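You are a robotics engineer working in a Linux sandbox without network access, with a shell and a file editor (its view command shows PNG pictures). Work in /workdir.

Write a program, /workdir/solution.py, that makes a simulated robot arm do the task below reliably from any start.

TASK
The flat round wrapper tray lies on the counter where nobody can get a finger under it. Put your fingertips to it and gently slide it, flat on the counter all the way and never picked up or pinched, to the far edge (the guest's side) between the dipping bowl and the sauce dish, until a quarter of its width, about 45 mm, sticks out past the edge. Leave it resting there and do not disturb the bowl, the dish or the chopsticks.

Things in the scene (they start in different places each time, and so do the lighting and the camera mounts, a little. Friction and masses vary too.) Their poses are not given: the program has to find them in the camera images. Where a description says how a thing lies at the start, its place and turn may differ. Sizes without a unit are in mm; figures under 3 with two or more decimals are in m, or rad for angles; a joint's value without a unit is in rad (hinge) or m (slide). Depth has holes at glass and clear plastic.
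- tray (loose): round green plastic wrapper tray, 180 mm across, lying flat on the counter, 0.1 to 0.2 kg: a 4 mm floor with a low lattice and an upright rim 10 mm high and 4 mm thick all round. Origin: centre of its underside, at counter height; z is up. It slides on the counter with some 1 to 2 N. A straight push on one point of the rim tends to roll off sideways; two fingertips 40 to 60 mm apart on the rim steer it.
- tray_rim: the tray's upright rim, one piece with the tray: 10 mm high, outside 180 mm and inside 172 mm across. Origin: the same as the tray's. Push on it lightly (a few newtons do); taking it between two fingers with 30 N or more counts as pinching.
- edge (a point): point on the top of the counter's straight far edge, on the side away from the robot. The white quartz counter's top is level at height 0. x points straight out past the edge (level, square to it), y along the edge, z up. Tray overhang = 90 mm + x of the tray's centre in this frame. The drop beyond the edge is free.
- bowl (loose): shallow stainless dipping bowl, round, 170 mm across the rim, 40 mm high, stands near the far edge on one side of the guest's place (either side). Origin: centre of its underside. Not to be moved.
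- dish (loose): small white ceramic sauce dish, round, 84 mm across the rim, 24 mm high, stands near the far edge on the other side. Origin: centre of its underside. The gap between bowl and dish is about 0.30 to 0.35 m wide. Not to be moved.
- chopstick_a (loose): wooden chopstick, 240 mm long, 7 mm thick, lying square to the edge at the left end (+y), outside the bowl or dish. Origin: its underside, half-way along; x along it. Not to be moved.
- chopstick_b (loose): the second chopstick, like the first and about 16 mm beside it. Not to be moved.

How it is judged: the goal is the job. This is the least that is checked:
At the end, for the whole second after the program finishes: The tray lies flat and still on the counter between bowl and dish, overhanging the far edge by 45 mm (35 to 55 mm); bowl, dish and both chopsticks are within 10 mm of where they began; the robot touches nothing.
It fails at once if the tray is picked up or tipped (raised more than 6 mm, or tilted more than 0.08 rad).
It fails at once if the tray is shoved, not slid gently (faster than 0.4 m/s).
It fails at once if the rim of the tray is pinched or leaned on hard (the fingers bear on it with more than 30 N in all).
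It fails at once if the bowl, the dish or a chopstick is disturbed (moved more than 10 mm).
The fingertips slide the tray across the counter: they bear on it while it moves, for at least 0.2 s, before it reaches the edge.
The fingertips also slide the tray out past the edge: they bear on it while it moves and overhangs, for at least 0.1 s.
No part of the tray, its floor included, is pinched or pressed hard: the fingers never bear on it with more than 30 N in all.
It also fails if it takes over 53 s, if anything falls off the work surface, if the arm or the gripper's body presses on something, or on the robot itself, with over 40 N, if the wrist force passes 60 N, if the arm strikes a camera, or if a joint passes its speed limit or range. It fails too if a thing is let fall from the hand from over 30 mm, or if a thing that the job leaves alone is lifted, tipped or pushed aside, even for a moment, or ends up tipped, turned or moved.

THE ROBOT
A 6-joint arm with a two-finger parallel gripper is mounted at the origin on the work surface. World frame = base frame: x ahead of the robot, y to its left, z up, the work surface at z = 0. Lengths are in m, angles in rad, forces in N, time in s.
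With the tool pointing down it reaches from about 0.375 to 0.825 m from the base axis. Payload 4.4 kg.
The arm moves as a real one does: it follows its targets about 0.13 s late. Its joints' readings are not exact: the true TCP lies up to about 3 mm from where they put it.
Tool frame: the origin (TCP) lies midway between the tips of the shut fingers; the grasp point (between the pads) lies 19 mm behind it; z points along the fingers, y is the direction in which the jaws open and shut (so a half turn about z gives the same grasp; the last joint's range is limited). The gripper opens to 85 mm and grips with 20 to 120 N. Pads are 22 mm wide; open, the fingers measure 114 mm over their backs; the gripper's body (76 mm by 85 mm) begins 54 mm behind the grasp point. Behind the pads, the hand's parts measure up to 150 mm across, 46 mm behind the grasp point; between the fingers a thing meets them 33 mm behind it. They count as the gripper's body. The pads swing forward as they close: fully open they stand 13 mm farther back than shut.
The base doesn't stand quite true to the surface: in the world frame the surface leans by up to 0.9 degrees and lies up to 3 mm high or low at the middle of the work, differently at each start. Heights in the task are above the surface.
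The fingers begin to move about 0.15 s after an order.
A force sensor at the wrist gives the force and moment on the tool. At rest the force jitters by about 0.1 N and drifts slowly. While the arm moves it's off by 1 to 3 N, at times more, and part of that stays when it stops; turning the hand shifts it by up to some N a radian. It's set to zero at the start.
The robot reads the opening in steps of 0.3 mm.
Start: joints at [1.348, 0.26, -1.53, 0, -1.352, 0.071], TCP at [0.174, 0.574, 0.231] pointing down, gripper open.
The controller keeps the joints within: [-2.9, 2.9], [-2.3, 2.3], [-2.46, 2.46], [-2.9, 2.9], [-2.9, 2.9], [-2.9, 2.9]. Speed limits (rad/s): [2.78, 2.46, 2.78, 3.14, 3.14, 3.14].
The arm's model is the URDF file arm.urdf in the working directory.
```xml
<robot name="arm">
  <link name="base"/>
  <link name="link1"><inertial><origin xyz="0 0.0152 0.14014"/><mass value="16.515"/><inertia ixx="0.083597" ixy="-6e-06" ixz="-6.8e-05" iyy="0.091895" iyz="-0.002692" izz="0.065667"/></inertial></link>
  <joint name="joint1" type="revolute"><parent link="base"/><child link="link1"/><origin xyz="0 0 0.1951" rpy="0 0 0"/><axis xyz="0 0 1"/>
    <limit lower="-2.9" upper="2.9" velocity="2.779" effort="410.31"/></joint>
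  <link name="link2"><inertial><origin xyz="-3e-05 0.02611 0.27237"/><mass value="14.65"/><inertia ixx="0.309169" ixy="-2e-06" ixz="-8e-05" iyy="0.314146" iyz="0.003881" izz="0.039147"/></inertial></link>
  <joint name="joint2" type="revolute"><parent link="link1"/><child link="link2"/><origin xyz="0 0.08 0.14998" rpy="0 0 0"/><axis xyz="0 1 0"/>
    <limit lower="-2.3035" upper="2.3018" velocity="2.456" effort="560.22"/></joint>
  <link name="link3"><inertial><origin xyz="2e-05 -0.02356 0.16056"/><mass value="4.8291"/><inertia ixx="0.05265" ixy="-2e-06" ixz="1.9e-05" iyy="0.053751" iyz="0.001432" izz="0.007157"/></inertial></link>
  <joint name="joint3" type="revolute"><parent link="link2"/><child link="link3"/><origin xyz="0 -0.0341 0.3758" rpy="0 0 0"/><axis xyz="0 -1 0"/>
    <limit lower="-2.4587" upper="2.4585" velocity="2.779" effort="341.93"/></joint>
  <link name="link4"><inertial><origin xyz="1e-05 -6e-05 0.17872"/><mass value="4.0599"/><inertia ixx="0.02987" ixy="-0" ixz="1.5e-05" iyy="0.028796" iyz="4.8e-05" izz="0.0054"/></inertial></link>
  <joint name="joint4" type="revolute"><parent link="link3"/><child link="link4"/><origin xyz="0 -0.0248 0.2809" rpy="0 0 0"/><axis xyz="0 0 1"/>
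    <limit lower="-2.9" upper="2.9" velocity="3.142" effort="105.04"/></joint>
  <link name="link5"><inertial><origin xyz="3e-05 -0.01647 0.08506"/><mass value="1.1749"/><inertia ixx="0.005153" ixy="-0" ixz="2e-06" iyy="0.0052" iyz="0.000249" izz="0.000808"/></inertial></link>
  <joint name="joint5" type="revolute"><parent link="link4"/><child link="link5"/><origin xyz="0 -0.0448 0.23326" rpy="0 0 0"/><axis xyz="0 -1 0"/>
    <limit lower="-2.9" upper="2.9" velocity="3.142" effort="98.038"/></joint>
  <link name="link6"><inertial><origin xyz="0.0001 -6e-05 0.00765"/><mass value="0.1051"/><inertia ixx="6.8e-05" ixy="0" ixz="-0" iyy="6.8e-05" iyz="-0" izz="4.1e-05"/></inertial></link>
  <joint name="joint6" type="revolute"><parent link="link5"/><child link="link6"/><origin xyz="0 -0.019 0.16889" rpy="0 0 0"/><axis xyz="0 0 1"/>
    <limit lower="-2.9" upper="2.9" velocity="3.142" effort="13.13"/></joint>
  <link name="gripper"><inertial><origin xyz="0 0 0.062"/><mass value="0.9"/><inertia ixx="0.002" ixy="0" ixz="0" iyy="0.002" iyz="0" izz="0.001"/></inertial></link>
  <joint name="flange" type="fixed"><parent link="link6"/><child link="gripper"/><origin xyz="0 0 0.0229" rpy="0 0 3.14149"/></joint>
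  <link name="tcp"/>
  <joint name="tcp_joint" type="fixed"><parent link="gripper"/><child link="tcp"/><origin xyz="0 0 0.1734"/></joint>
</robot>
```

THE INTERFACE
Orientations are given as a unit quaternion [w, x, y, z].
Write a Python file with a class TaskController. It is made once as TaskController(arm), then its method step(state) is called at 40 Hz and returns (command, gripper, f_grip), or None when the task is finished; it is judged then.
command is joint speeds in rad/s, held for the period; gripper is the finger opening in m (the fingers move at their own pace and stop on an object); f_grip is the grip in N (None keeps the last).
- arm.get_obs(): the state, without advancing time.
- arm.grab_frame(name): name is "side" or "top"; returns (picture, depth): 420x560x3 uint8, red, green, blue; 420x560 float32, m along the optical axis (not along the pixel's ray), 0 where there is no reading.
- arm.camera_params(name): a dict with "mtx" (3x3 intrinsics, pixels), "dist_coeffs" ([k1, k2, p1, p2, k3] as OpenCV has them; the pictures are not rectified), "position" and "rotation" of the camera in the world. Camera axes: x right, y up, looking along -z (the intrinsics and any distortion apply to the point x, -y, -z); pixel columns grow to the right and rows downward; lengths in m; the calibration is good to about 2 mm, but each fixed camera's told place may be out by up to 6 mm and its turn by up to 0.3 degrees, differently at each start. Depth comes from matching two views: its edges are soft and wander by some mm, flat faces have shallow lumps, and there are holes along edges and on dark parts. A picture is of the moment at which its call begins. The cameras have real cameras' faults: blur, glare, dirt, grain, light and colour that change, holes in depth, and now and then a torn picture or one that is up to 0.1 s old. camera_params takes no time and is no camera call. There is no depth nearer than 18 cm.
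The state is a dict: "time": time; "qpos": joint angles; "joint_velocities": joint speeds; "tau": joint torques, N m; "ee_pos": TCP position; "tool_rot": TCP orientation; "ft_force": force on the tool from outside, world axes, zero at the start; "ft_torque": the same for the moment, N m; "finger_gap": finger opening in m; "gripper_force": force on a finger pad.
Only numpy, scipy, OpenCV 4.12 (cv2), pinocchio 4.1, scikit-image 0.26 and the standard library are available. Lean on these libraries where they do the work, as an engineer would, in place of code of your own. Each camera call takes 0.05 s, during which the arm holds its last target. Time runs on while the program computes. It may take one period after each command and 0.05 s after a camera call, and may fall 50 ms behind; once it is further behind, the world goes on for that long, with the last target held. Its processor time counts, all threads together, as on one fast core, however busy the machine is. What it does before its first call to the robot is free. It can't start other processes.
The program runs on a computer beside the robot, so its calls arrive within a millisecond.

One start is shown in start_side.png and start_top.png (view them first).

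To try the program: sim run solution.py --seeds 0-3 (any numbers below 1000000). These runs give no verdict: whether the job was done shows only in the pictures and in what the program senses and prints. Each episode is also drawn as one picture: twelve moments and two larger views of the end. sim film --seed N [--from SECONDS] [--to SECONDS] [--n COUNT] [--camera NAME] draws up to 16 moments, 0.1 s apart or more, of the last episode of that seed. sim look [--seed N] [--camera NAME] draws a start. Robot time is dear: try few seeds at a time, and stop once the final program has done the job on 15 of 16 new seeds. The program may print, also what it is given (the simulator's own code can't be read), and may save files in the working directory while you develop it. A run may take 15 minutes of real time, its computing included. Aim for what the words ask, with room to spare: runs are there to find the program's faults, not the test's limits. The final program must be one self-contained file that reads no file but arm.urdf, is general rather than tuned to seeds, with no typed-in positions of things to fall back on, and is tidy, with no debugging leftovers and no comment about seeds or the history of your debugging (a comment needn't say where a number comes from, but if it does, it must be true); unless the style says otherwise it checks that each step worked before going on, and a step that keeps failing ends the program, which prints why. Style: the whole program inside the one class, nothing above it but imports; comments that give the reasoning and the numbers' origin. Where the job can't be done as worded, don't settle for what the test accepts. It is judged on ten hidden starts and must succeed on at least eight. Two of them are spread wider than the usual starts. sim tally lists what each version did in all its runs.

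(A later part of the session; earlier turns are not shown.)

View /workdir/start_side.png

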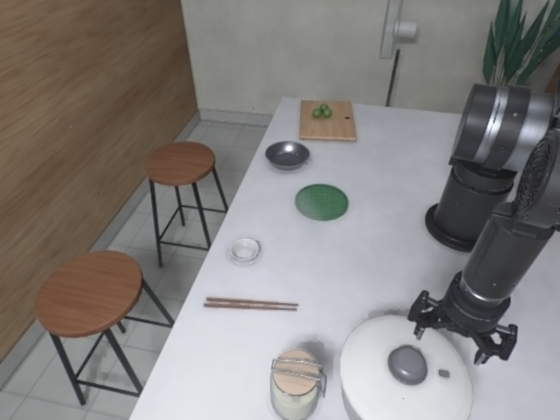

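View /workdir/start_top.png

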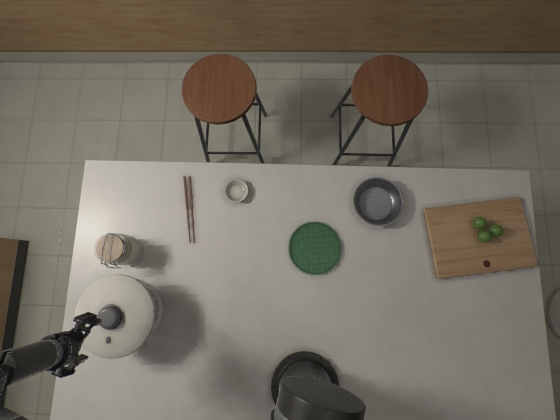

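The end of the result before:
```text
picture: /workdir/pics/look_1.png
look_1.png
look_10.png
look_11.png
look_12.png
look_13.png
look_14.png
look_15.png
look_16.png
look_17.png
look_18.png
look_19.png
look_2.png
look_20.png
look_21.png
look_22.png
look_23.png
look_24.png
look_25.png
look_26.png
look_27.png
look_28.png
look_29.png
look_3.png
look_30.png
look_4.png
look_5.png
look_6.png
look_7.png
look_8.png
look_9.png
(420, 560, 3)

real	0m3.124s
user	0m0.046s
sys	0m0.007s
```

```bash
cd /workdir; python3 -c "
import cv2,numpy as np
L=[]
for i in range(1,31):
    im=cv2.imread(f'pics/look_{i}.png')[100:400,70:490].copy(); cv2.putText(im,str(i+5),(5,20),0,.7,(0,255,255),2);L.append(im)
cv2.imwrite('m.png',np.vstack([np.hstack(L[i:i+5]) for i in range(0,30,5)]))"
```

View /workdir/m.png

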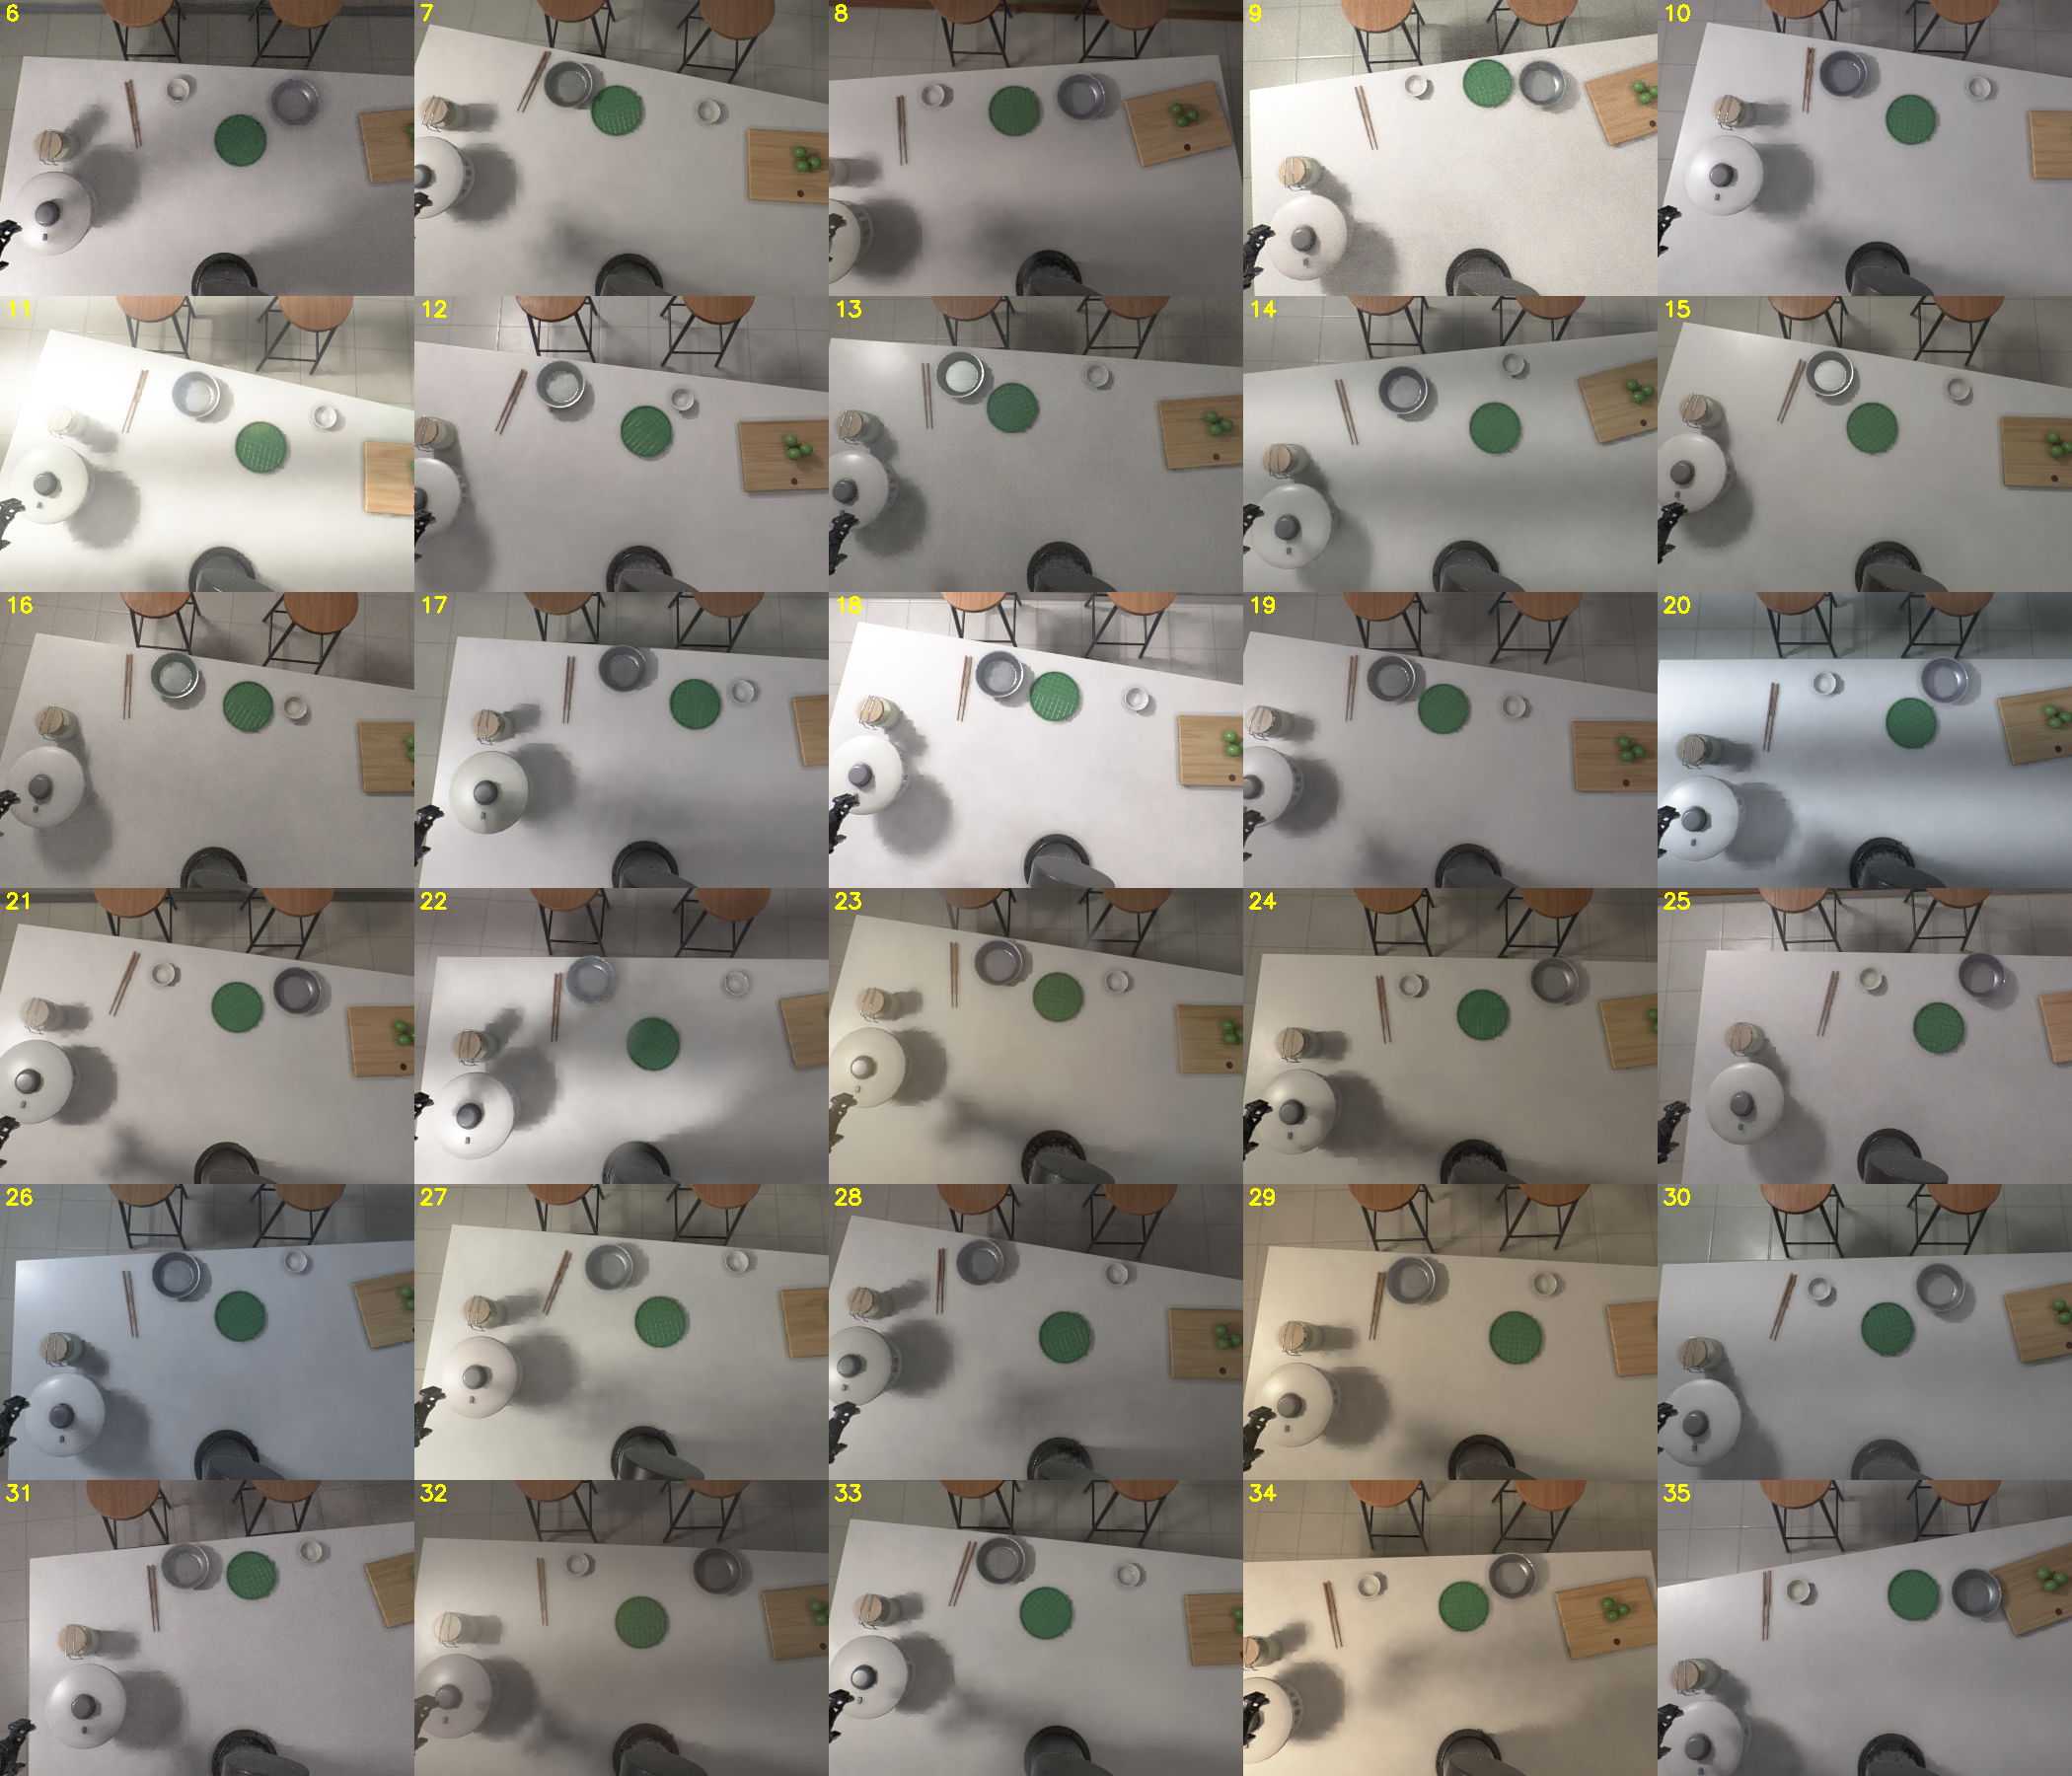

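```bash
cd /workdir; cat > solution.py <<'E'
from types import SimpleNamespace

import cv2
import numpy as np
import pinocchio as pin
from scipy import ndimage, optimize
from scipy.spatial.transform import Rotation


class TaskController:
    """Slides the tray out over the far edge with two fingertips behind its rim.

    The job is a series of straight strokes, each followed by a look with the arm
    out of the way. Cameras and arm may disagree by over 10 mm, so the first stroke
    past the edge stops short and the next adds what is measured to be missing.
    Each camera measures the tray against its own view of the edge, which cancels
    its mounting error.

    Units are m, rad, N and s. A hand pose is [x, y, z, heading, lean]. Methods
    that move the arm are generators yielding one joint-speed command per period.
    """

    class Failure(Exception):
        """A step did not work; the message says why."""

    # Given in the task.
    DT = 1 / 40
    TIME_LIMIT = 53.0
    TRAY_RADIUS, TRAY_HEIGHT = 0.090, 0.010
    BOWL_RADIUS, BOWL_HEIGHT = 0.085, 0.040
    DISH_RADIUS, DISH_HEIGHT = 0.042, 0.024
    OVERHANG = 0.045
    REACH_MIN, REACH_MAX = 0.375, 0.825
    PAD_HALF_WIDTH = 0.011
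    WRIST_TO_TCP = 0.365        # joint 5 to the TCP, from the URDF

    OPENING = 0.050             # middle of the 40 to 60 mm that steers the tray
    GRIP = 20.0                 # the least there is; nothing is ever gripped
    # TCP to tray centre when the rim rests on the front inner corners of both pads.
    SEAT = PAD_HALF_WIDTH + np.sqrt(TRAY_RADIUS ** 2 - (OPENING / 2) ** 2)
    PLACE_ERROR = 0.012         # a camera's 6 mm, plus its 0.3 degrees at 1.2 m
    STANDOFF = 0.018            # the fingers land this far behind the rim: 1.5 x that
    STOP_SHORT = 0.020          # more than that error and the arm's 3 mm together
    TOLERANCE = 0.004           # of the 10 mm allowed; the rest is for measuring error
    TIP_HEIGHT = 0.0035         # clear of the counter, yet well down the 10 mm rim
    HOVER = 0.12                # above the bowl and the limes on the board
    TRANSIT = 0.32              # 90 mm above the start, to pass over the cooker
    PUSH_SPEED = 0.04           # a tenth of what counts as a shove
    CREEP_SPEED = 0.015
    TOUCH_SPEED = 0.005         # the arm's 0.13 s lag then overruns by under 1 mm
    TRAVEL_SPEED = 0.25
    TOUCH_FORCE = 3.0           # well above the sensor's wander at touch speed
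    BLOCKED_FORCE = 12.0        # sliding takes 2 N, the sensor errs by 3 N, 30 N fails
    MAX_STROKES = 5

    # Top-down maps cover all that the arm can reach in front of it.
    CELL = 0.002
    MAP_ORIGIN = np.array([0.1, -0.7])
    MAP_SHAPE = (450, 700)

    def __init__(self, arm):
        self.arm = arm
        self.model = pin.buildModelFromUrdf("arm.urdf")
        self.data = self.model.createData()
        self.tcp = self.model.getFrameId("tcp")
        self.views = [self.make_view(name) for name in ("top", "side")]
        self.bias = np.zeros(2)     # the arm's idea of a place minus the cameras'
        self.calibrated = False     # whether a stroke has measured that bias
        self.touch_heights = {}     # by lean: TCP above the fitted plane, tips touching
        self.job = self.run()

    def step(self, state):
        self.state = state
        try:
            return next(self.job), self.OPENING, self.GRIP
        except StopIteration:
            return None
        except self.Failure as reason:
            print(f"Stopped: {reason}.")
            return None

    # ------------------------------------------------------------------ the job

    def run(self):
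        self.q = np.array(self.state["qpos"], float)
        tool_x = self.matrix(self.state["tool_rot"])[:, 0]
        self.pose = np.array([*self.state["ee_pos"], self.bearing(tool_x), 0.0])

        yield from self.look(self.survey)
        yield from self.move(self.at_height(self.TRANSIT), self.TRAVEL_SPEED)
        for _ in range(self.MAX_STROKES):
            heading, length = self.plan()
            expected = self.tray + self.bias + length * self.unit(heading)
            completed = yield from self.stroke(heading, length)
            yield from self.stand_aside(expected)
            yield from self.look(self.track_tray)
            print(f"Stroke of {length * 1e3:.0f} mm: overhang {self.overhang * 1e3:.1f} mm.")

            # A tray that stayed on the fingertips shows how arm and cameras differ.
            if completed and np.linalg.norm(expected - self.tray) < 2 * self.PLACE_ERROR:
                self.bias, self.calibrated = expected - self.tray, True
            else:
                print("The tray did not go where it was pushed.")
            yield from self.look(self.check_neighbours)
            if self.overhang > self.OVERHANG + self.TOLERANCE:
                raise self.Failure("the tray is further out than intended")
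            if self.overhang > self.OVERHANG - self.TOLERANCE:
                if abs(self.off_centre(self.tray)) > self.gap_width / 2:
                    raise self.Failure("the tray is not between the bowl and the dish")
                print("Done: the tray rests over the edge between bowl and dish.")
                return
        raise self.Failure(f"the tray is not in place after {self.MAX_STROKES} strokes")

    def look(self, measure):
        """Runs a camera measurement, with fresh pictures if it fails."""
        for tries_left in (2, 1, 0):
            try:
                return measure()
            except self.Failure:
                if not tries_left:
                    raise
            yield from self.hold(0.2)

    def stroke(self, heading, length):
        """Lands behind the tray, pushes it, and rises. Returns whether it got through."""
        ahead = self.unit(heading)
        landing = self.tray + self.bias - (self.SEAT + self.STANDOFF) * ahead
        # Slower the nearer the tray starts to the edge: a second at least to get there.
        speed = np.clip(-self.overhang / 1.0, self.CREEP_SPEED, self.PUSH_SPEED)
        # Going there and back and the look that follows take some 7 s.
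        if self.state["time"] + (length + self.STANDOFF) / speed + 7.0 > self.TIME_LIMIT:
            raise self.Failure("no time is left for another stroke")

        yield from self.swing([*landing, self.pose[2], heading, self.lean_for(landing, ahead)])
        completed = yield from self.land()
        if completed:
            completed = yield from self.move(self.advanced(self.STANDOFF + length), speed,
                                             self.BLOCKED_FORCE)
            # Leave the rim before rising, or the pads' friction would lift it.
            yield from self.move(self.advanced(-0.008), self.PUSH_SPEED)
        if not completed:
            print("The fingers met something unexpected.")
        yield from self.move(self.at_height(self.HOVER), self.TRAVEL_SPEED)
        return completed

    def land(self):
        """Lowers the tips to pushing height. Returns False if something is in the way.

        Neither cameras nor joints give the height well enough for a 10 mm rim, so
        the first landing feels for the counter, as does any with a different lean.
        """
        level, lean = self.surface(self.plane, self.pose[:2]), self.pose[4]
        if lean not in self.touch_heights:
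            above = self.at_height(level + self.PLACE_ERROR)
            if not (yield from self.descend(above)):
                return False
            below = self.at_height(level - 1.5 * self.PLACE_ERROR)
            if (yield from self.move(below, self.TOUCH_SPEED, self.TOUCH_FORCE)):
                yield from self.move(self.at_height(self.HOVER), self.TRAVEL_SPEED)
                raise self.Failure("the fingertips did not find the counter")
            self.touch_heights[lean] = self.pose[2] - level
            target = self.at_height(self.pose[2] + self.TIP_HEIGHT)
            return (yield from self.move(target, self.PUSH_SPEED))
        target = self.at_height(level + self.touch_heights[lean] + self.TIP_HEIGHT)
        return (yield from self.descend(target))

    def descend(self, target):
        """Goes down to a pose, the last 20 mm (twice the rim's height) by feel."""
        yield from self.move(self.at_height(target[2] + 0.02), self.TRAVEL_SPEED)
        return (yield from self.move(target, self.PUSH_SPEED, self.BLOCKED_FORCE))

    def stand_aside(self, tray):
        """Parks mid-reach to the right of the tray, as both cameras look from its left."""
        azimuth = self.bearing(tray) - 0.4
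        yield from self.swing([*(0.5 * self.unit(azimuth)), self.HOVER, azimuth, 0.0])
        yield from self.hold(0.15)

    # ----------------------------------------------------------------- planning

    def plan(self):
        """Heading and length of the next stroke.

        A route is an optional sidestep and then a stroke past the edge. The best
        has room all along, ends near the middle of the gap and crosses the edge
        squarely. Costs are in metres of missing room; the lesser aims are weighted
        so that they only decide between routes of about equal room.
        """
        goal = self.OVERHANG - (0.0 if self.calibrated and self.overhang > 0 else self.STOP_SHORT)
        if goal < self.overhang + self.TOLERANCE:
            goal = (self.overhang + self.OVERHANG) / 2
        square = self.bearing(self.outward)
        slants = np.radians(np.arange(-45, 46, 3))
        sidesteps = [(0.0, 0.0)] + [(turn, length)
                                    for turn in np.radians(np.arange(-100, 101, 10))
                                    for length in (0.04, 0.07, 0.10, 0.14, 0.18)
                                    if self.overhang + length * np.cos(turn) < -0.01]
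        routes = []
        for turn, length in sidesteps:
            via = self.tray + length * self.unit(square + turn)
            overhang = self.overhang + length * np.cos(turn)
            runs = (self.OVERHANG - overhang) / np.cos(slants)
            ends = via + runs[:, None] * self.unit(square + slants)
            room, lack = self.room(via, square + slants, runs)
            cost = 0.05 * np.abs(self.off_centre(ends)) + 0.005 * slants ** 2
            if length:
                first = self.room(self.tray, np.array([square + turn]), np.array([length]))
                room, lack = np.minimum(room, first[0]), np.maximum(lack, first[1])
                cost += 0.006
            best = np.argmin(cost + lack)
            stroke = (square + turn, length) if length else (
                square + slants[best], (goal - overhang) / np.cos(slants[best]))
            routes.append((cost[best] + lack[best], room[best], stroke))
        _, room, stroke = min(routes)
        # The outlines are good to a pixel, about 4 mm; a deeper overlap is real.
        if room < -0.004:
            raise self.Failure("there is no clear way to the edge")
        return stroke

    def room(self, start, headings, lengths):
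        """For each stroke: its least clearance, and the most that it lacks of the wanted."""
        ahead = self.unit(headings)[:, None]
        across = self.unit(headings + np.pi / 2)[:, None]
        share = np.linspace(0, 1, 20)
        travel = lengths[:, None] * share
        tray = self.clearance(start + travel[..., None] * ahead) - self.TRAY_RADIUS
        # A tray that starts beside something should draw away from it faster than it
        # can drift sideways while settling between the fingertips (25 in 90).
        tray -= np.minimum(tray[:, :1], 0)
        wanted = 2.5 * self.PLACE_ERROR
        tray_lack = np.minimum(wanted, tray[:, :1] + 0.4 * travel) - tray

        travel = (lengths[:, None] + self.STANDOFF) * share - self.STANDOFF - self.SEAT
        tcp = start + travel[..., None] * ahead
        # Up to the bowl's height each finger fits a 20 mm radius about its own middle.
        finger = (self.OPENING / 2 + 0.01) * across
        hand = np.minimum(self.clearance(tcp + finger), self.clearance(tcp - finger)) - 0.02
        hand = np.minimum(hand, self.REACH_MAX - np.linalg.norm(tcp, axis=-1))
        return np.minimum(tray, hand).min(1), np.maximum(tray_lack, wanted - hand).max(1).clip(0)

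    def clearance(self, xy):
        cells = np.moveaxis((xy - self.MAP_ORIGIN) / self.CELL, -1, 0)
        return ndimage.map_coordinates(self.distance_map, cells, order=1, mode="nearest")

    def off_centre(self, xy):
        """Distance along the edge from the middle of the gap between bowl and dish."""
        return (xy - self.gap_middle) @ [-self.outward[1], self.outward[0]]

    def lean_for(self, landing, ahead):
        """Near the base, leaning the hand over the tray keeps the wrist within reach."""
        for lean in (0.0, 0.1, 0.2, 0.3, 0.4):
            wrist = landing + self.WRIST_TO_TCP * np.sin(lean) * ahead
            if np.linalg.norm(wrist) >= self.REACH_MIN:
                return lean
        raise self.Failure("the tray is too near the base to get behind it")

    # ------------------------------------------------------------------- motion

    def at_height(self, z):
        return np.array([*self.pose[:2], z, *self.pose[3:]])

    def advanced(self, distance):
        """The present pose moved along its heading, parallel to the counter."""
        shift = distance * self.unit(self.pose[3])
        return self.pose + [*shift, shift @ self.plane[:2], 0, 0]

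    def hold(self, seconds):
        for _ in range(round(seconds / self.DT)):
            yield np.zeros(6)

    def progress(self, cruise, ramp):
        """Share of a move done at each period: steady speed with smooth ramps."""
        speed = np.convolve(np.ones(int(cruise / self.DT) + 1), np.hanning(round(ramp / self.DT)))
        return np.cumsum(speed) / speed.sum()

    def move(self, target, speed, force_limit=None):
        """Moves in a straight line. Stops and returns False if the force limit is met."""
        start = self.pose
        if force_limit:
            # The sensor's offset changes with every move: let the arm settle, and re-zero.
            yield from self.hold(0.2)
        zero = np.array(self.state["ft_force"])
        cruise = np.linalg.norm(target[:3] - start[:3]) / speed
        for share in self.progress(cruise, ramp=0.15 + speed):
            if force_limit and np.linalg.norm(self.state["ft_force"] - zero) > force_limit:
                # The target runs ahead of the arm; take it back to where the arm is.
                yield self.command(np.array([*self.state["ee_pos"], *start[3:]]))
                return False
            yield self.command(start + share * (target - start))
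        return True

    def swing(self, target):
        """Travels on an arc about the base, which keeps the hand within reach."""
        start, end = (np.array([np.hypot(*pose[:2]), self.bearing(pose), *pose[2:]])
                      for pose in (self.pose, target))
        # Rates of radius, azimuth, height, heading and lean, well under the joints' limits.
        cruise = np.max(np.abs(end - start) / [0.3, 0.9, 0.3, 1.2, 0.6])
        for share in self.progress(cruise, ramp=0.5):
            radius, azimuth, *rest = start + share * (end - start)
            yield self.command(np.array([*(radius * self.unit(azimuth)), *rest]))
        self.pose = np.array(target)

    def command(self, pose):
        """Joint speeds that bring the arm's target to a nearby pose in one period."""
        # Fingers down, jaws across the heading; leaning about the jaws' axis keeps both tips level.
        turn = Rotation.from_euler("ZYX", [pose[3], pose[4], np.pi]).as_matrix()
        goal, q = pin.SE3(turn, pose[:3]), self.q.copy()
        for _ in range(3):
            jacobian = pin.computeFrameJacobian(self.model, self.data, q, self.tcp)
            placement = pin.updateFramePlacement(self.model, self.data, self.tcp)
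            q += np.linalg.solve(jacobian, pin.log6(placement.actInv(goal)).vector)
        speeds = (q - self.q) / self.DT
        if (np.any(np.abs(q) > self.model.upperPositionLimit - 0.02)
                or np.any(np.abs(speeds) > 0.8 * self.model.velocityLimit)):
            raise self.Failure("the move would take a joint too near its limit")
        self.q, self.pose = q, pose
        return speeds

    # --------------------------------------------------------------- perception

    def survey(self):
        """Finds the counter, its edge, the tray and everything to keep clear of."""
        top = self.views[0]
        usable = []
        for view in self.views:
            try:
                self.capture(view, 5)
                self.find_counter(view)
                self.find_edge(view)
                self.find_tray(view)
                usable.append(view)
            except self.Failure as reason:
                if view is top:
                    raise
                print(f"Going on with one camera: {reason}.")

        # The cameras err independently, so their mean is the best guess at the truth.
        tray = np.mean([view.tray for view in usable], axis=0)
        for view in usable:
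            view.shift = tray - view.tray
        self.plane = np.mean([view.plane for view in usable], axis=0)
        self.outward = self.unit(np.mean([self.bearing(view.outward) for view in usable]))
        self.combine(usable)

        self.bowl, self.dish = self.find_neighbours(top)
        span = np.linalg.norm(self.dish - self.bowl)
        self.gap_width = span - self.BOWL_RADIUS - self.DISH_RADIUS
        share = (self.BOWL_RADIUS + self.gap_width / 2) / span
        self.gap_middle = self.bowl + share * (self.dish - self.bowl)
        self.map_obstacles(top)
        self.views = usable

    def track_tray(self):
        seen = []
        for view in self.views:
            self.capture(view, 3)
            try:
                self.find_tray(view)
                seen.append(view)
            except self.Failure as reason:
                print(f"One view is left out: {reason}.")
        if not seen:
            raise self.Failure("no camera sees the tray")
        self.combine(seen)

    def combine(self, views):
        overhangs = [self.TRAY_RADIUS + (view.tray - view.edge) @ view.outward for view in views]
        if np.ptp(overhangs) > self.PLACE_ERROR:
            raise self.Failure("the cameras disagree on how far the tray is from the edge")
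        self.overhang = np.mean(overhangs)
        self.tray = np.mean([view.tray + view.shift for view in views], axis=0)

    def check_neighbours(self):
        moved = np.array(self.find_neighbours(self.views[0])) - [self.bowl, self.dish]
        if np.linalg.norm(moved, axis=1).max() > 0.010:
            raise self.Failure("the bowl or the dish has moved")

    def make_view(self, name):
        params = self.arm.camera_params(name)
        view = SimpleNamespace(name=name, position=np.array(params["position"]),
                               mtx=np.array(params["mtx"]), dist=np.array(params["dist_coeffs"]))
        view.axes = self.matrix(params["rotation"]) @ np.diag([1.0, -1.0, -1.0])  # OpenCV's axes
        pixels = np.dstack(np.meshgrid(np.arange(560.0), np.arange(420.0)))
        flat = cv2.undistortPoints(pixels.reshape(-1, 1, 2), view.mtx, view.dist)
        view.rays = np.dstack([flat.reshape(pixels.shape), np.ones((420, 560))]) @ view.axes.T
        return view

    def capture(self, view, count):
        """The median of several frames cuts grain and outvotes a torn one."""
        pictures, depths = zip(*(self.arm.grab_frame(view.name) for _ in range(count)))
        view.picture = np.sort(pictures, axis=0)[count // 2].astype(np.float32)
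        # Holes come out at the camera itself, far above all that is looked for.
        view.points = view.position + view.rays * np.sort(depths, axis=0)[count // 2, ..., None]

    def heights(self, view):
        return view.points[..., 2] - self.surface(view.plane, view.points[..., :2])

    def sample(self, view, image, xy, height=0.0):
        """An image's values at a 2-D array of places, at a height above the counter."""
        points = np.dstack([xy, self.surface(view.plane, xy) + height]) - view.position
        pixels, _ = cv2.projectPoints(points.reshape(-1, 3) @ view.axes, np.zeros(3), np.zeros(3),
                                      view.mtx, view.dist)
        return cv2.remap(image, pixels.reshape(xy.shape).astype(np.float32), None,
                         cv2.INTER_LINEAR, borderMode=cv2.BORDER_REPLICATE)

    def find_counter(self, view):
        """Fits z = ax + by + c, narrowing from the worst lean down to the depth noise."""
        points = view.points[::3, ::3].reshape(-1, 3)
        points = points[(points[:, 0] > 0.15) & (np.abs(points[:, 1]) < 0.5)]
        view.plane = np.zeros(3)
        for band in (0.03, 0.01, 0.005, 0.003):
            near = points[np.abs(points[:, 2] - self.surface(view.plane, points[:, :2])) < band]
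            if len(near) < 500:
                raise self.Failure(f"the {view.name} camera does not find the counter")
            terms = np.c_[near[:, :2], np.ones(len(near))]
            view.plane = np.linalg.lstsq(terms, near[:, 2], rcond=None)[0]

    def find_edge(self, view):
        """Depth shows roughly where the counter ends; the picture shows it exactly."""
        def fit(xs, guess, scale):
            return optimize.least_squares(lambda line: np.polyval(line, ys) - xs, guess,
                                          loss="cauchy", f_scale=scale)

        level = view.points[np.abs(self.heights(view)) < 0.005]
        strips = np.round(level[:, 1] / 0.01).astype(int)
        index = np.unique(strips[np.abs(strips) <= 45])
        ys = index * 0.01
        ends = np.array([level[strips == strip, 0].max() for strip in index])
        line = fit(ends, [0.0, np.median(ends)], 0.005).x

        # Holes eat into the depth's edge, so the first search reaches further outward.
        for offsets in (np.arange(-0.012, 0.024, 0.001), np.arange(-0.008, 0.0085, 0.001)):
            xs = np.polyval(line, ys)[:, None] + offsets
            strip = self.sample(view, view.picture, np.dstack(np.broadcast_arrays(xs, ys[:, None])))
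            change = ndimage.gaussian_filter(strip, (1, 2, 0), order=(0, 1, 0), mode="nearest")
            steepest = np.linalg.norm(change, axis=2).argmax(1)
            result = fit(xs[np.arange(len(ys)), steepest], line, 0.001)
            line = result.x
        if np.sum(np.abs(result.fun) < 0.002) < 40:
            raise self.Failure(f"the {view.name} camera does not find the counter's edge")
        view.edge, view.outward = np.array([line[1], 0.0]), self.unit(-np.arctan(line[0]))

    def find_tray(self, view):
        """Takes the largest low green patch and fits the tray's outline to it."""
        heights = self.heights(view)
        low = np.abs(heights - 0.005) < 0.012       # leaves out the limes and the floor
        # Green minus red, balanced on the white counter, is near zero for any grey.
        red, green = view.picture[..., 0], view.picture[..., 1]
        tint = green - red * np.median(green[low] / (red[low] + 1e-3))
        patch = low & (cv2.blur(tint, (5, 5)) > 0.12 * cv2.blur(green, (5, 5)))
        labels, count = ndimage.label(patch)
        if not count:
            raise self.Failure(f"the {view.name} camera sees nothing green on the counter")
        largest = labels == np.bincount(labels[patch]).argmax()
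        centre = view.points[largest][:, :2].mean(0)

        spokes = self.unit(np.linspace(0, 2 * np.pi, 120, endpoint=False))
        for reach in (0.04, 0.012):
            radii = self.TRAY_RADIUS + np.arange(-reach, reach, 0.001)
            # The outline is the rim's foot where its wall faces the camera, else its top.
            facing = spokes @ (view.position[:2] - centre) > self.TRAY_RADIUS
            places = centre + spokes[:, None] * radii[:, None]
            profiles = self.sample(view, tint, places, self.TRAY_HEIGHT * ~facing[:, None])
            slopes = ndimage.gaussian_filter1d(profiles, 3, axis=1, order=1, mode="nearest")
            outline = places[np.arange(len(spokes)), slopes.argmin(1)]
            centre, radius, misfit = self.fit_circle(outline, centre, self.TRAY_RADIUS)
        # Most of the outline must lie within a pixel (3 mm) of a circle of the right size.
        if np.mean(np.abs(misfit) < 0.003) < 0.6 or abs(radius - self.TRAY_RADIUS) > 0.004:
            raise self.Failure(f"the {view.name} camera does not find the tray's outline")
        view.tray = centre

    def find_neighbours(self, view):
        return (self.find_ring(view, "bowl", self.BOWL_RADIUS, self.BOWL_HEIGHT),
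                self.find_ring(view, "dish", self.DISH_RADIUS, self.DISH_HEIGHT))

    def find_ring(self, view, name, radius, height):
        """Centre of a vessel: the top of its wall is a ring with nothing as high within."""
        heights = self.heights(view)
        points = view.points[(heights > 0.55 * height) & (heights < height + 0.01)][:, :2]
        points = points + view.shift
        raised = cv2.dilate(self.rasterise(points), np.ones((3, 3))).astype(np.float32)

        wall = radius - 0.005                       # the wall slopes inward from the rim
        span = np.arange(-round(radius / self.CELL), round(radius / self.CELL) + 1) * self.CELL
        distance = np.hypot(*np.meshgrid(span, span))
        ring, inside = np.abs(distance - wall) < 0.003, distance < 0.6 * radius
        score = cv2.filter2D(raised, -1, ring / ring.sum() - inside / inside.sum(),
                             borderType=cv2.BORDER_CONSTANT)
        if score.max() < 0.55:
            raise self.Failure(f"the {name} is not to be seen")
        centre = self.MAP_ORIGIN + self.CELL * np.array(np.unravel_index(score.argmax(), score.shape))
        on_ring = np.abs(np.linalg.norm(points - centre, axis=1) - wall) < 0.01
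        return self.fit_circle(points[on_ring], centre, wall, scale=0.004)[0]

    def map_obstacles(self, view):
        """Maps the distance to the nearest thing on the counter other than the tray."""
        heights = cv2.medianBlur(self.heights(view).astype(np.float32), 3)
        # Chopsticks barely rise out of the depth noise, but are redder than their surroundings.
        warmth = (128 + view.picture[..., 0] - view.picture[..., 2]).clip(0, 255).astype(np.uint8)
        wooden = cv2.subtract(warmth, cv2.medianBlur(warmth, 31)) > 6
        things = ((heights > 0.008) | (wooden & (heights > 0.002))) & (heights < self.TRANSIT)
        xy = view.points[..., :2] + view.shift
        vessels = ((self.bowl, self.BOWL_RADIUS), (self.dish, self.DISH_RADIUS))
        # Depth smears outlines, so the round things are cut out and the vessels drawn true.
        for centre, radius in (*vessels, (self.tray, self.TRAY_RADIUS)):
            things &= np.linalg.norm(xy - centre, axis=2) > radius + 0.012
        labels, _ = ndimage.label(things, np.ones((3, 3)))
        things &= np.bincount(labels.ravel())[labels] >= 12      # smaller specks are noise
        occupied = self.rasterise(xy[things]).astype(bool)
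        cells = self.MAP_ORIGIN + self.CELL * np.moveaxis(np.indices(self.MAP_SHAPE), 0, -1)
        for centre, radius in vessels:
            occupied |= np.linalg.norm(cells - centre, axis=2) <= radius
        self.distance_map = ndimage.distance_transform_edt(~occupied) * self.CELL

    # ----------------------------------------------------------------- geometry

    def rasterise(self, xy):
        cells = np.round((xy - self.MAP_ORIGIN) / self.CELL).astype(int)
        cells = cells[np.all((cells >= 0) & (cells < self.MAP_SHAPE), axis=1)]
        grid = np.zeros(self.MAP_SHAPE, np.uint8)
        grid[cells[:, 0], cells[:, 1]] = 1
        return grid

    @staticmethod
    def fit_circle(points, centre, radius, scale=0.0015):
        """Centre, radius and residuals of a fit that shrugs off stray points."""
        fit = optimize.least_squares(lambda c: np.linalg.norm(points - c[:2], axis=1) - c[2],
                                     [*centre, radius], loss="cauchy", f_scale=scale)
        return fit.x[:2], fit.x[2], fit.fun

    @staticmethod
    def surface(plane, xy):
        return xy @ plane[:2] + plane[2]

    @staticmethod
    def unit(angle):
        return np.stack([np.cos(angle), np.sin(angle)], axis=-1)

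    @staticmethod
    def bearing(vector):
        return np.arctan2(vector[1], vector[0])

    @staticmethod
    def matrix(wxyz):
        return Rotation.from_quat(np.roll(wxyz, -1)).as_matrix()
E
cat > off.py <<'E'
import numpy as np,pickle,glob,time,cv2,itertools,sys,os
from solution import TaskController as T
np.set_printoptions(precision=4,suppress=True)
class A:
    def __init__(s,d): s.d=d; s.it={n:itertools.cycle(d[n][1]) for n in('top','side')}
    def camera_params(s,n): return s.d[n][0]
    def grab_frame(s,n): return next(s.it[n])
if __name__=='__main__':
  L=[]
  for f in sorted(glob.glob('data/c*.pkl'),key=os.path.getmtime):
    d=pickle.load(open(f,'rb')); c=T(A(d)); 
    fc=c.fit_circle; R=[]
    def g(*a,**k):
        r=fc(*a,**k); R.append((round(r[1]*1e3,1),round(np.mean(abs(r[2])<.003),2))); return r
    c.fit_circle=g
    t=time.process_time(); c.survey(); t1=time.process_time(); h,l=c.plan(); t2=time.process_time()
    print(f,'t %.2f %.2f'%(t1-t,t2-t1),'tray',c.tray,'shift',c.views[0].shift,'oh',np.array([.09+(v.tray-v.edge)@v.outward for v in c.views]),'ang',np.degrees([c.bearing(v.outward) for v in c.views]),'gap %.3f'%c.gap_width,'plan %.0f %.3f'%(np.degrees(h-c.bearing(c.outward)),l),np.array(R)[[1,3,4,5]].tolist())
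    im=cv2.cvtColor(np.clip(c.distance_map*3000+80*(c.distance_map>0),0,255).astype(np.uint8),8)
    P=lambda p:tuple(int(x) for x in ((p-c.MAP_ORIGIN)/c.CELL)[::-1])
    for p in (c.tray,c.tray+l*c.unit(h)): cv2.circle(im,P(p),45,(0,160,0),1)
    for s in(-1,1): cv2.circle(im,P(c.tray-.115*c.unit(h)+s*.035*c.unit(h+1.57)),10,(0,0,255),1)
    v=c.views[0]; e=c.unit(c.bearing(v.outward)+np.pi/2); cv2.line(im,P(v.edge+v.shift-e),P(v.edge+v.shift+e),(255,0,0))
    L.append(im[::-1,::-1])
  while len(L)%3: L.append(L[0]*0)
  cv2.imwrite('m.png',np.vstack([np.hstack(L[i:i+3]) for i in range(0,len(L),3)]))
  import pinocchio as pin
  c.q=d['st']['qpos'].copy(); c.pose=np.array([*d['st']['ee_pos'],c.bearing(c.matrix(d['st']['tool_rot'])[:,0]),0])
  sp=np.array(list(c.swing([.33,0,.12,.5,.2]))); pin.framesForwardKinematics(c.model,c.data,c.q); print(abs(sp).max(0),c.q,c.data.oMf[c.tcp])
E
python3 off.py
```

View /workdir/m.png

```text
Going on with one camera: the side camera does not find the counter's edge.
Traceback (most recent call last):
  File "/workdir/off.py", line 17, in <module>
    print(f,'t %.2f %.2f'%(t1-t,t2-t1),'tray',c.tray,'shift',c.views[0].shift,'oh',np.array([.09+(v.tray-v.edge)@v.outward for v in c.views]),'ang',np.degrees([c.bearing(v.outward) for v in c.views]),'gap %.3f'%c.gap_width,'plan %.0f %.3f'%(np.degrees(h-c.bearing(c.outward)),l),np.array(R)[[1,3,4,5]].tolist())
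                                                                                                                                                                                                                                                                                       ~~~~~~~~~~~^^^^^^^^^^^
IndexError: index 4 is out of bounds for axis 0 with size 4
```

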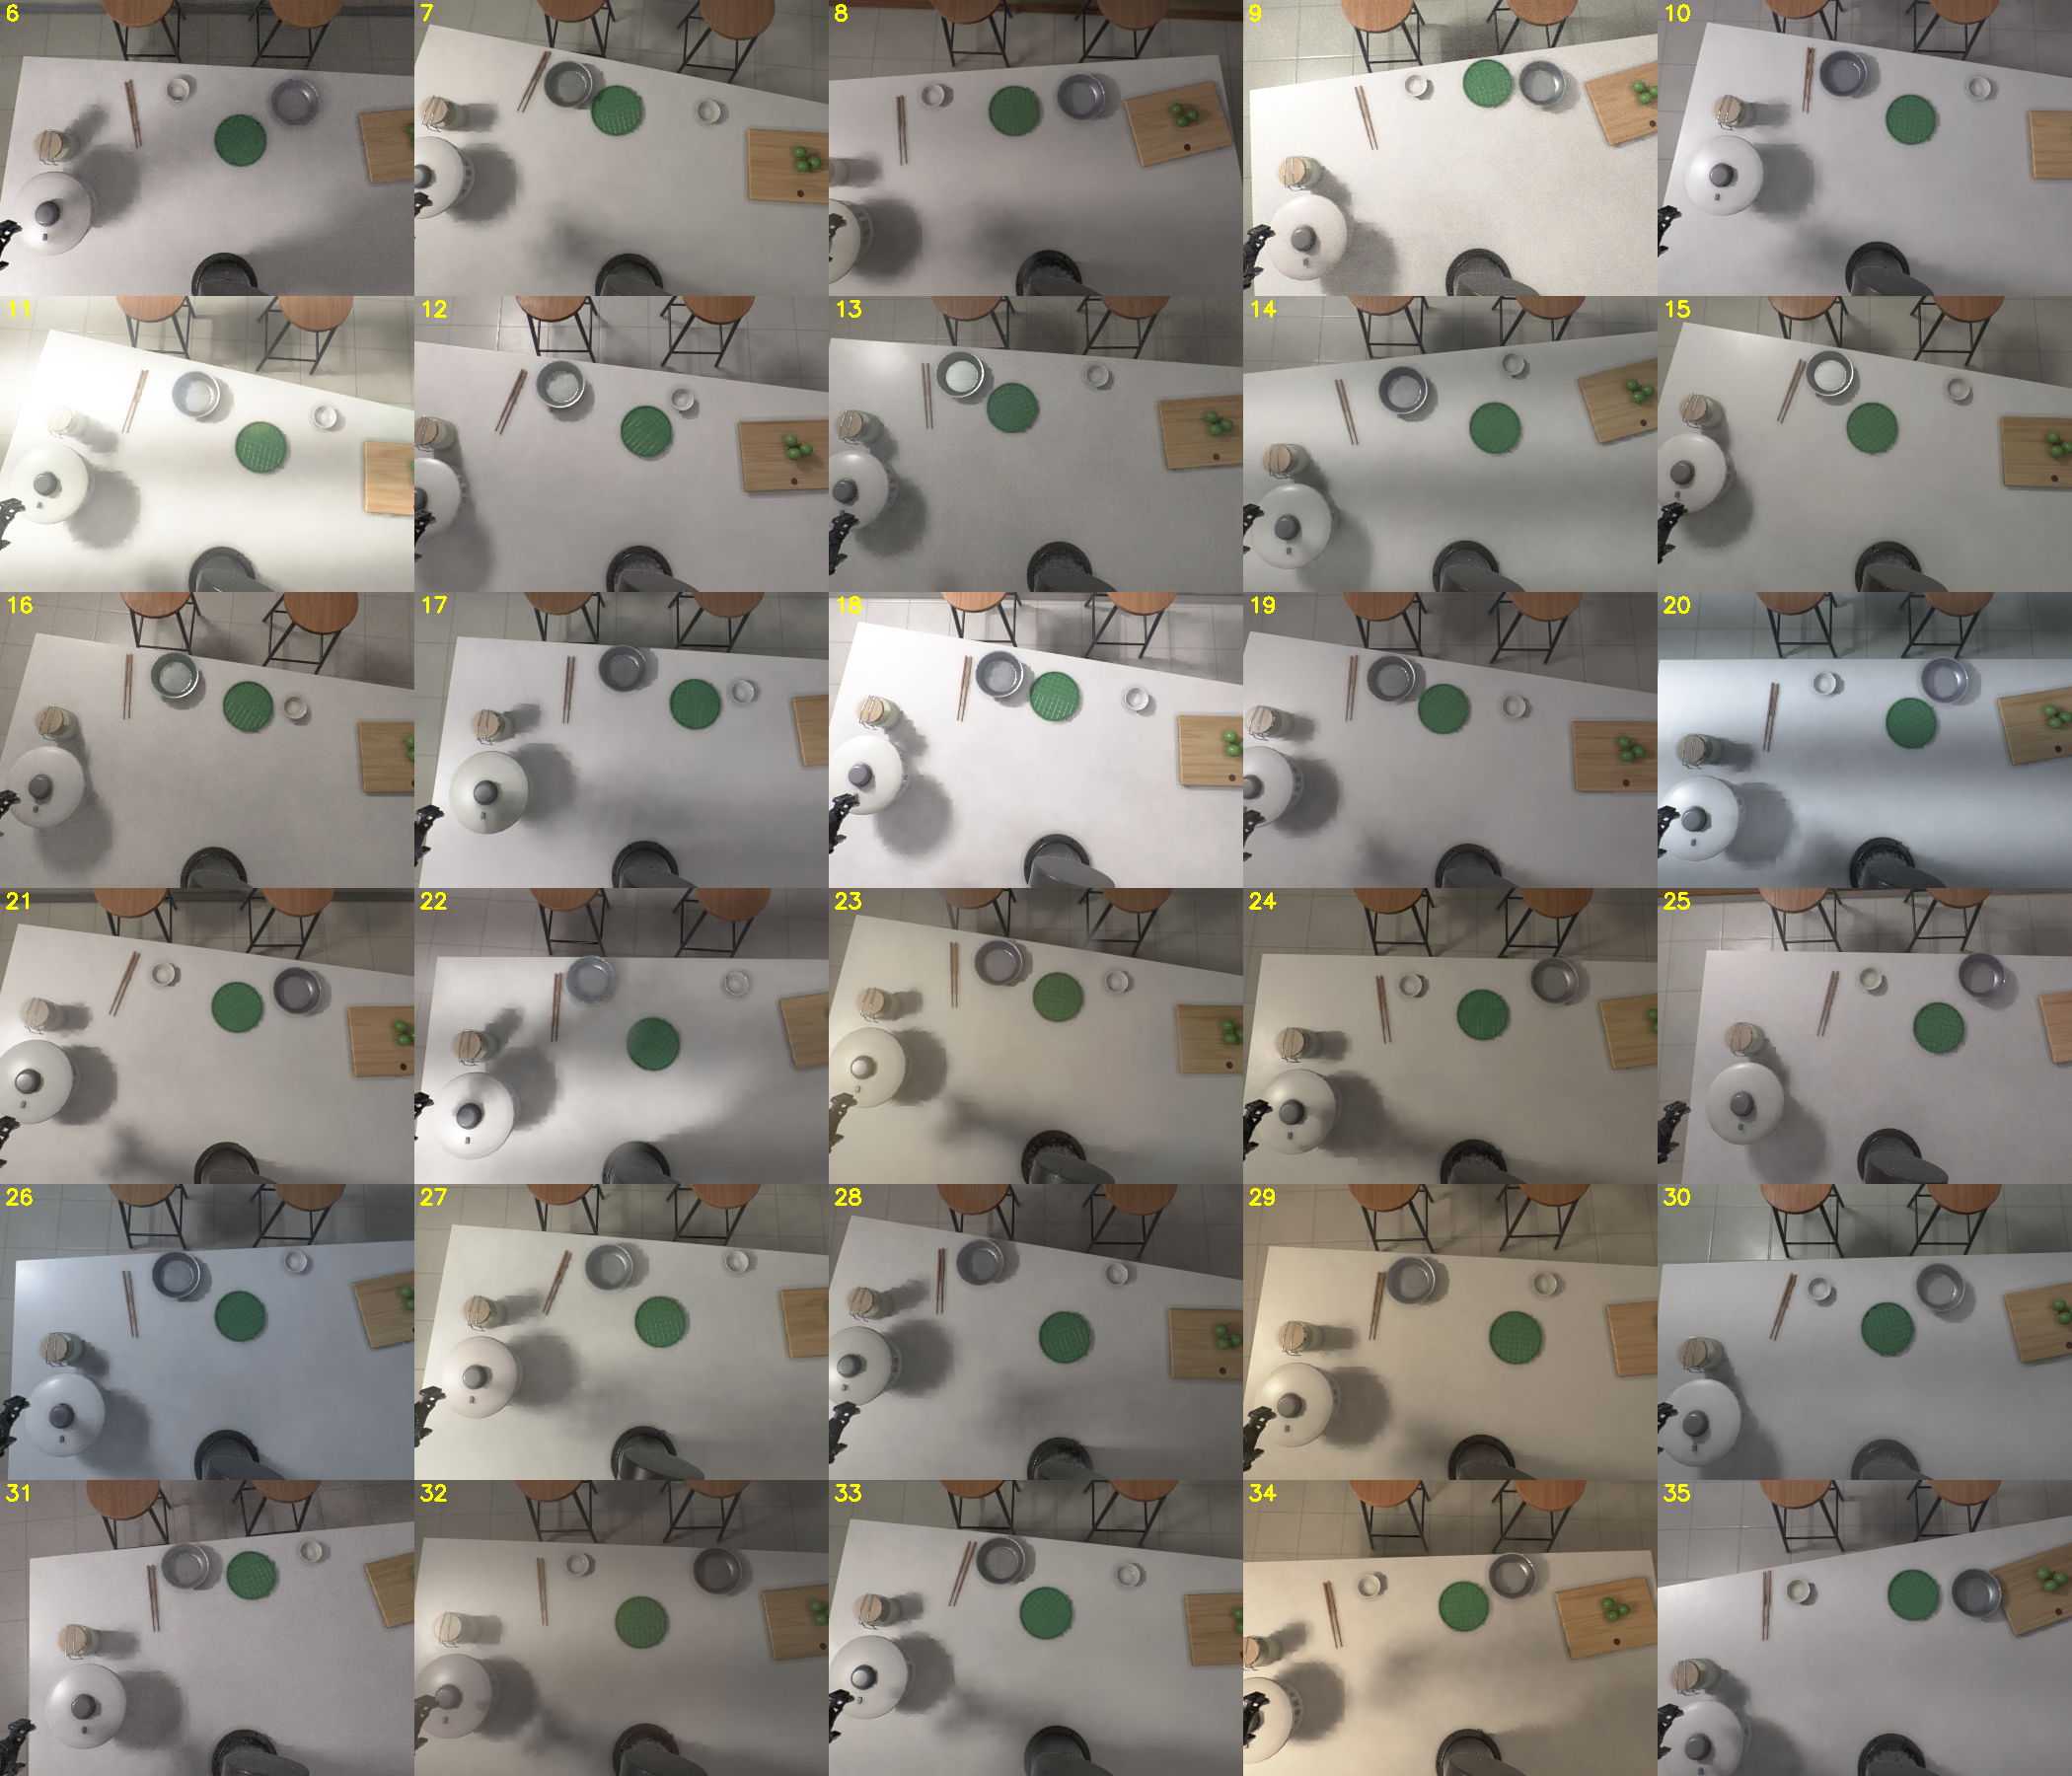

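```bash
cd /workdir; python3 - <<'E'
s=open('solution.py').read()
s=s.replace("""        level = view.points[np.abs(self.heights(view)) < 0.005]
""","""        # Walls cross the counter's level too, but are not joined to it.
        level = view.points[self.largest(np.abs(self.heights(view)) < 0.005)]
""")
s=s.replace("""        labels, count = ndimage.label(patch)
        if not count:
""","""        if not patch.any():
""")
s=s.replace("""        largest = labels == np.bincount(labels[patch]).argmax()
        centre = view.points[largest]""","""        centre = view.points[self.largest(patch)]""")
s=s.replace("""    @staticmethod
    def fit_circle""","""    @staticmethod
    def largest(mask):
        labels, _ = ndimage.label(mask)
        return labels == np.bincount(labels[mask]).argmax()

    @staticmethod
    def fit_circle""")
open('solution.py','w').write(s)
E
sed -i "s/'m.png'/'plan.png'/" off.py; python3 off.py
```

```text
data/c3427218.pkl t 0.39 0.04 tray [ 0.5388 -0.0912] shift [-0.001   0.0034] oh [-0.0807 -0.081 ] ang [1.6733 1.6007] gap 0.311 plan 15 0.110 [[89.6, 0.99], [87.1, 0.96], [78.2, 0.6], [36.7, 0.66]]
data/c3536209.pkl t 0.40 0.02 tray [ 0.6009 -0.0296] shift [-0.0036  0.0008] oh [-0.0692 -0.0689] ang [-10.1432 -10.0241] gap 0.332 plan -30 0.109 [[89.6, 1.0], [87.9, 1.0], [78.6, 0.64], [36.0, 0.61]]
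data/c3441299.pkl t 0.44 0.07 tray [ 0.4377 -0.1684] shift [0.002  0.0016] oh [-0.1858 -0.1863] ang [-8.4518 -8.3445] gap 0.362 plan 27 0.237 [[88.8, 1.0], [87.1, 0.98], [77.7, 0.62], [36.4, 0.6]]
data/c3504414.pkl t 0.38 0.05 tray [0.4428 0.2721] shift [ 0.0012 -0.0043] oh [-0.1821 -0.1829] ang [9.3088 9.163 ] gap 0.293 plan -90 0.100 [[89.1, 1.0], [87.8, 0.99], [78.6, 0.6], [36.1, 0.62]]
Going on with one camera: the side camera does not find the tray's outline.
data/c3472909.pkl t 0.42 0.05 tray [ 0.5287 -0.1275] shift [0. 0.] oh [-0.1311] ang [-8.9429] gap 0.343 plan 24 0.171 [[89.5, 0.99], [83.9, 0.81], [77.6, 0.64], [36.6, 0.54]]
data/c3460920.pkl t 0.42 0.02 tray [ 0.6273 -0.0773] shift [0.001  0.0011] oh [-0.0338 -0.0335] ang [-4.6588 -4.4013] gap 0.426 plan 15 0.061 [[89.1, 1.0], [86.3, 0.97], [79.3, 0.6], [36.6, 0.65]]
Traceback (most recent call last):
  File "/workdir/off.py", line 28, in <module>
    sp=np.array(list(c.swing([.33,0,.12,.5,.2]))); pin.framesForwardKinematics(c.model,c.data,c.q); print(abs(sp).max(0),c.q,c.data.oMf[c.tcp])
                ~~~~^^^^^^^^^^^^^^^^^^^^^^^^^^^^
  File "/workdir/solution.py", line 299, in swing
    yield self.command(np.array([*(radius * self.unit(azimuth)), *rest]))
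          ~~~~~~~~~~~~^^^^^^^^^^^^^^^^^^^^^^^^^^^^^^^^^^^^^^^^^^^^^^^^^^^
  File "/workdir/solution.py", line 314, in command
    raise self.Failure("the move would take a joint too near its limit")
solution.TaskController.Failure: the move would take a joint too near its limit
```

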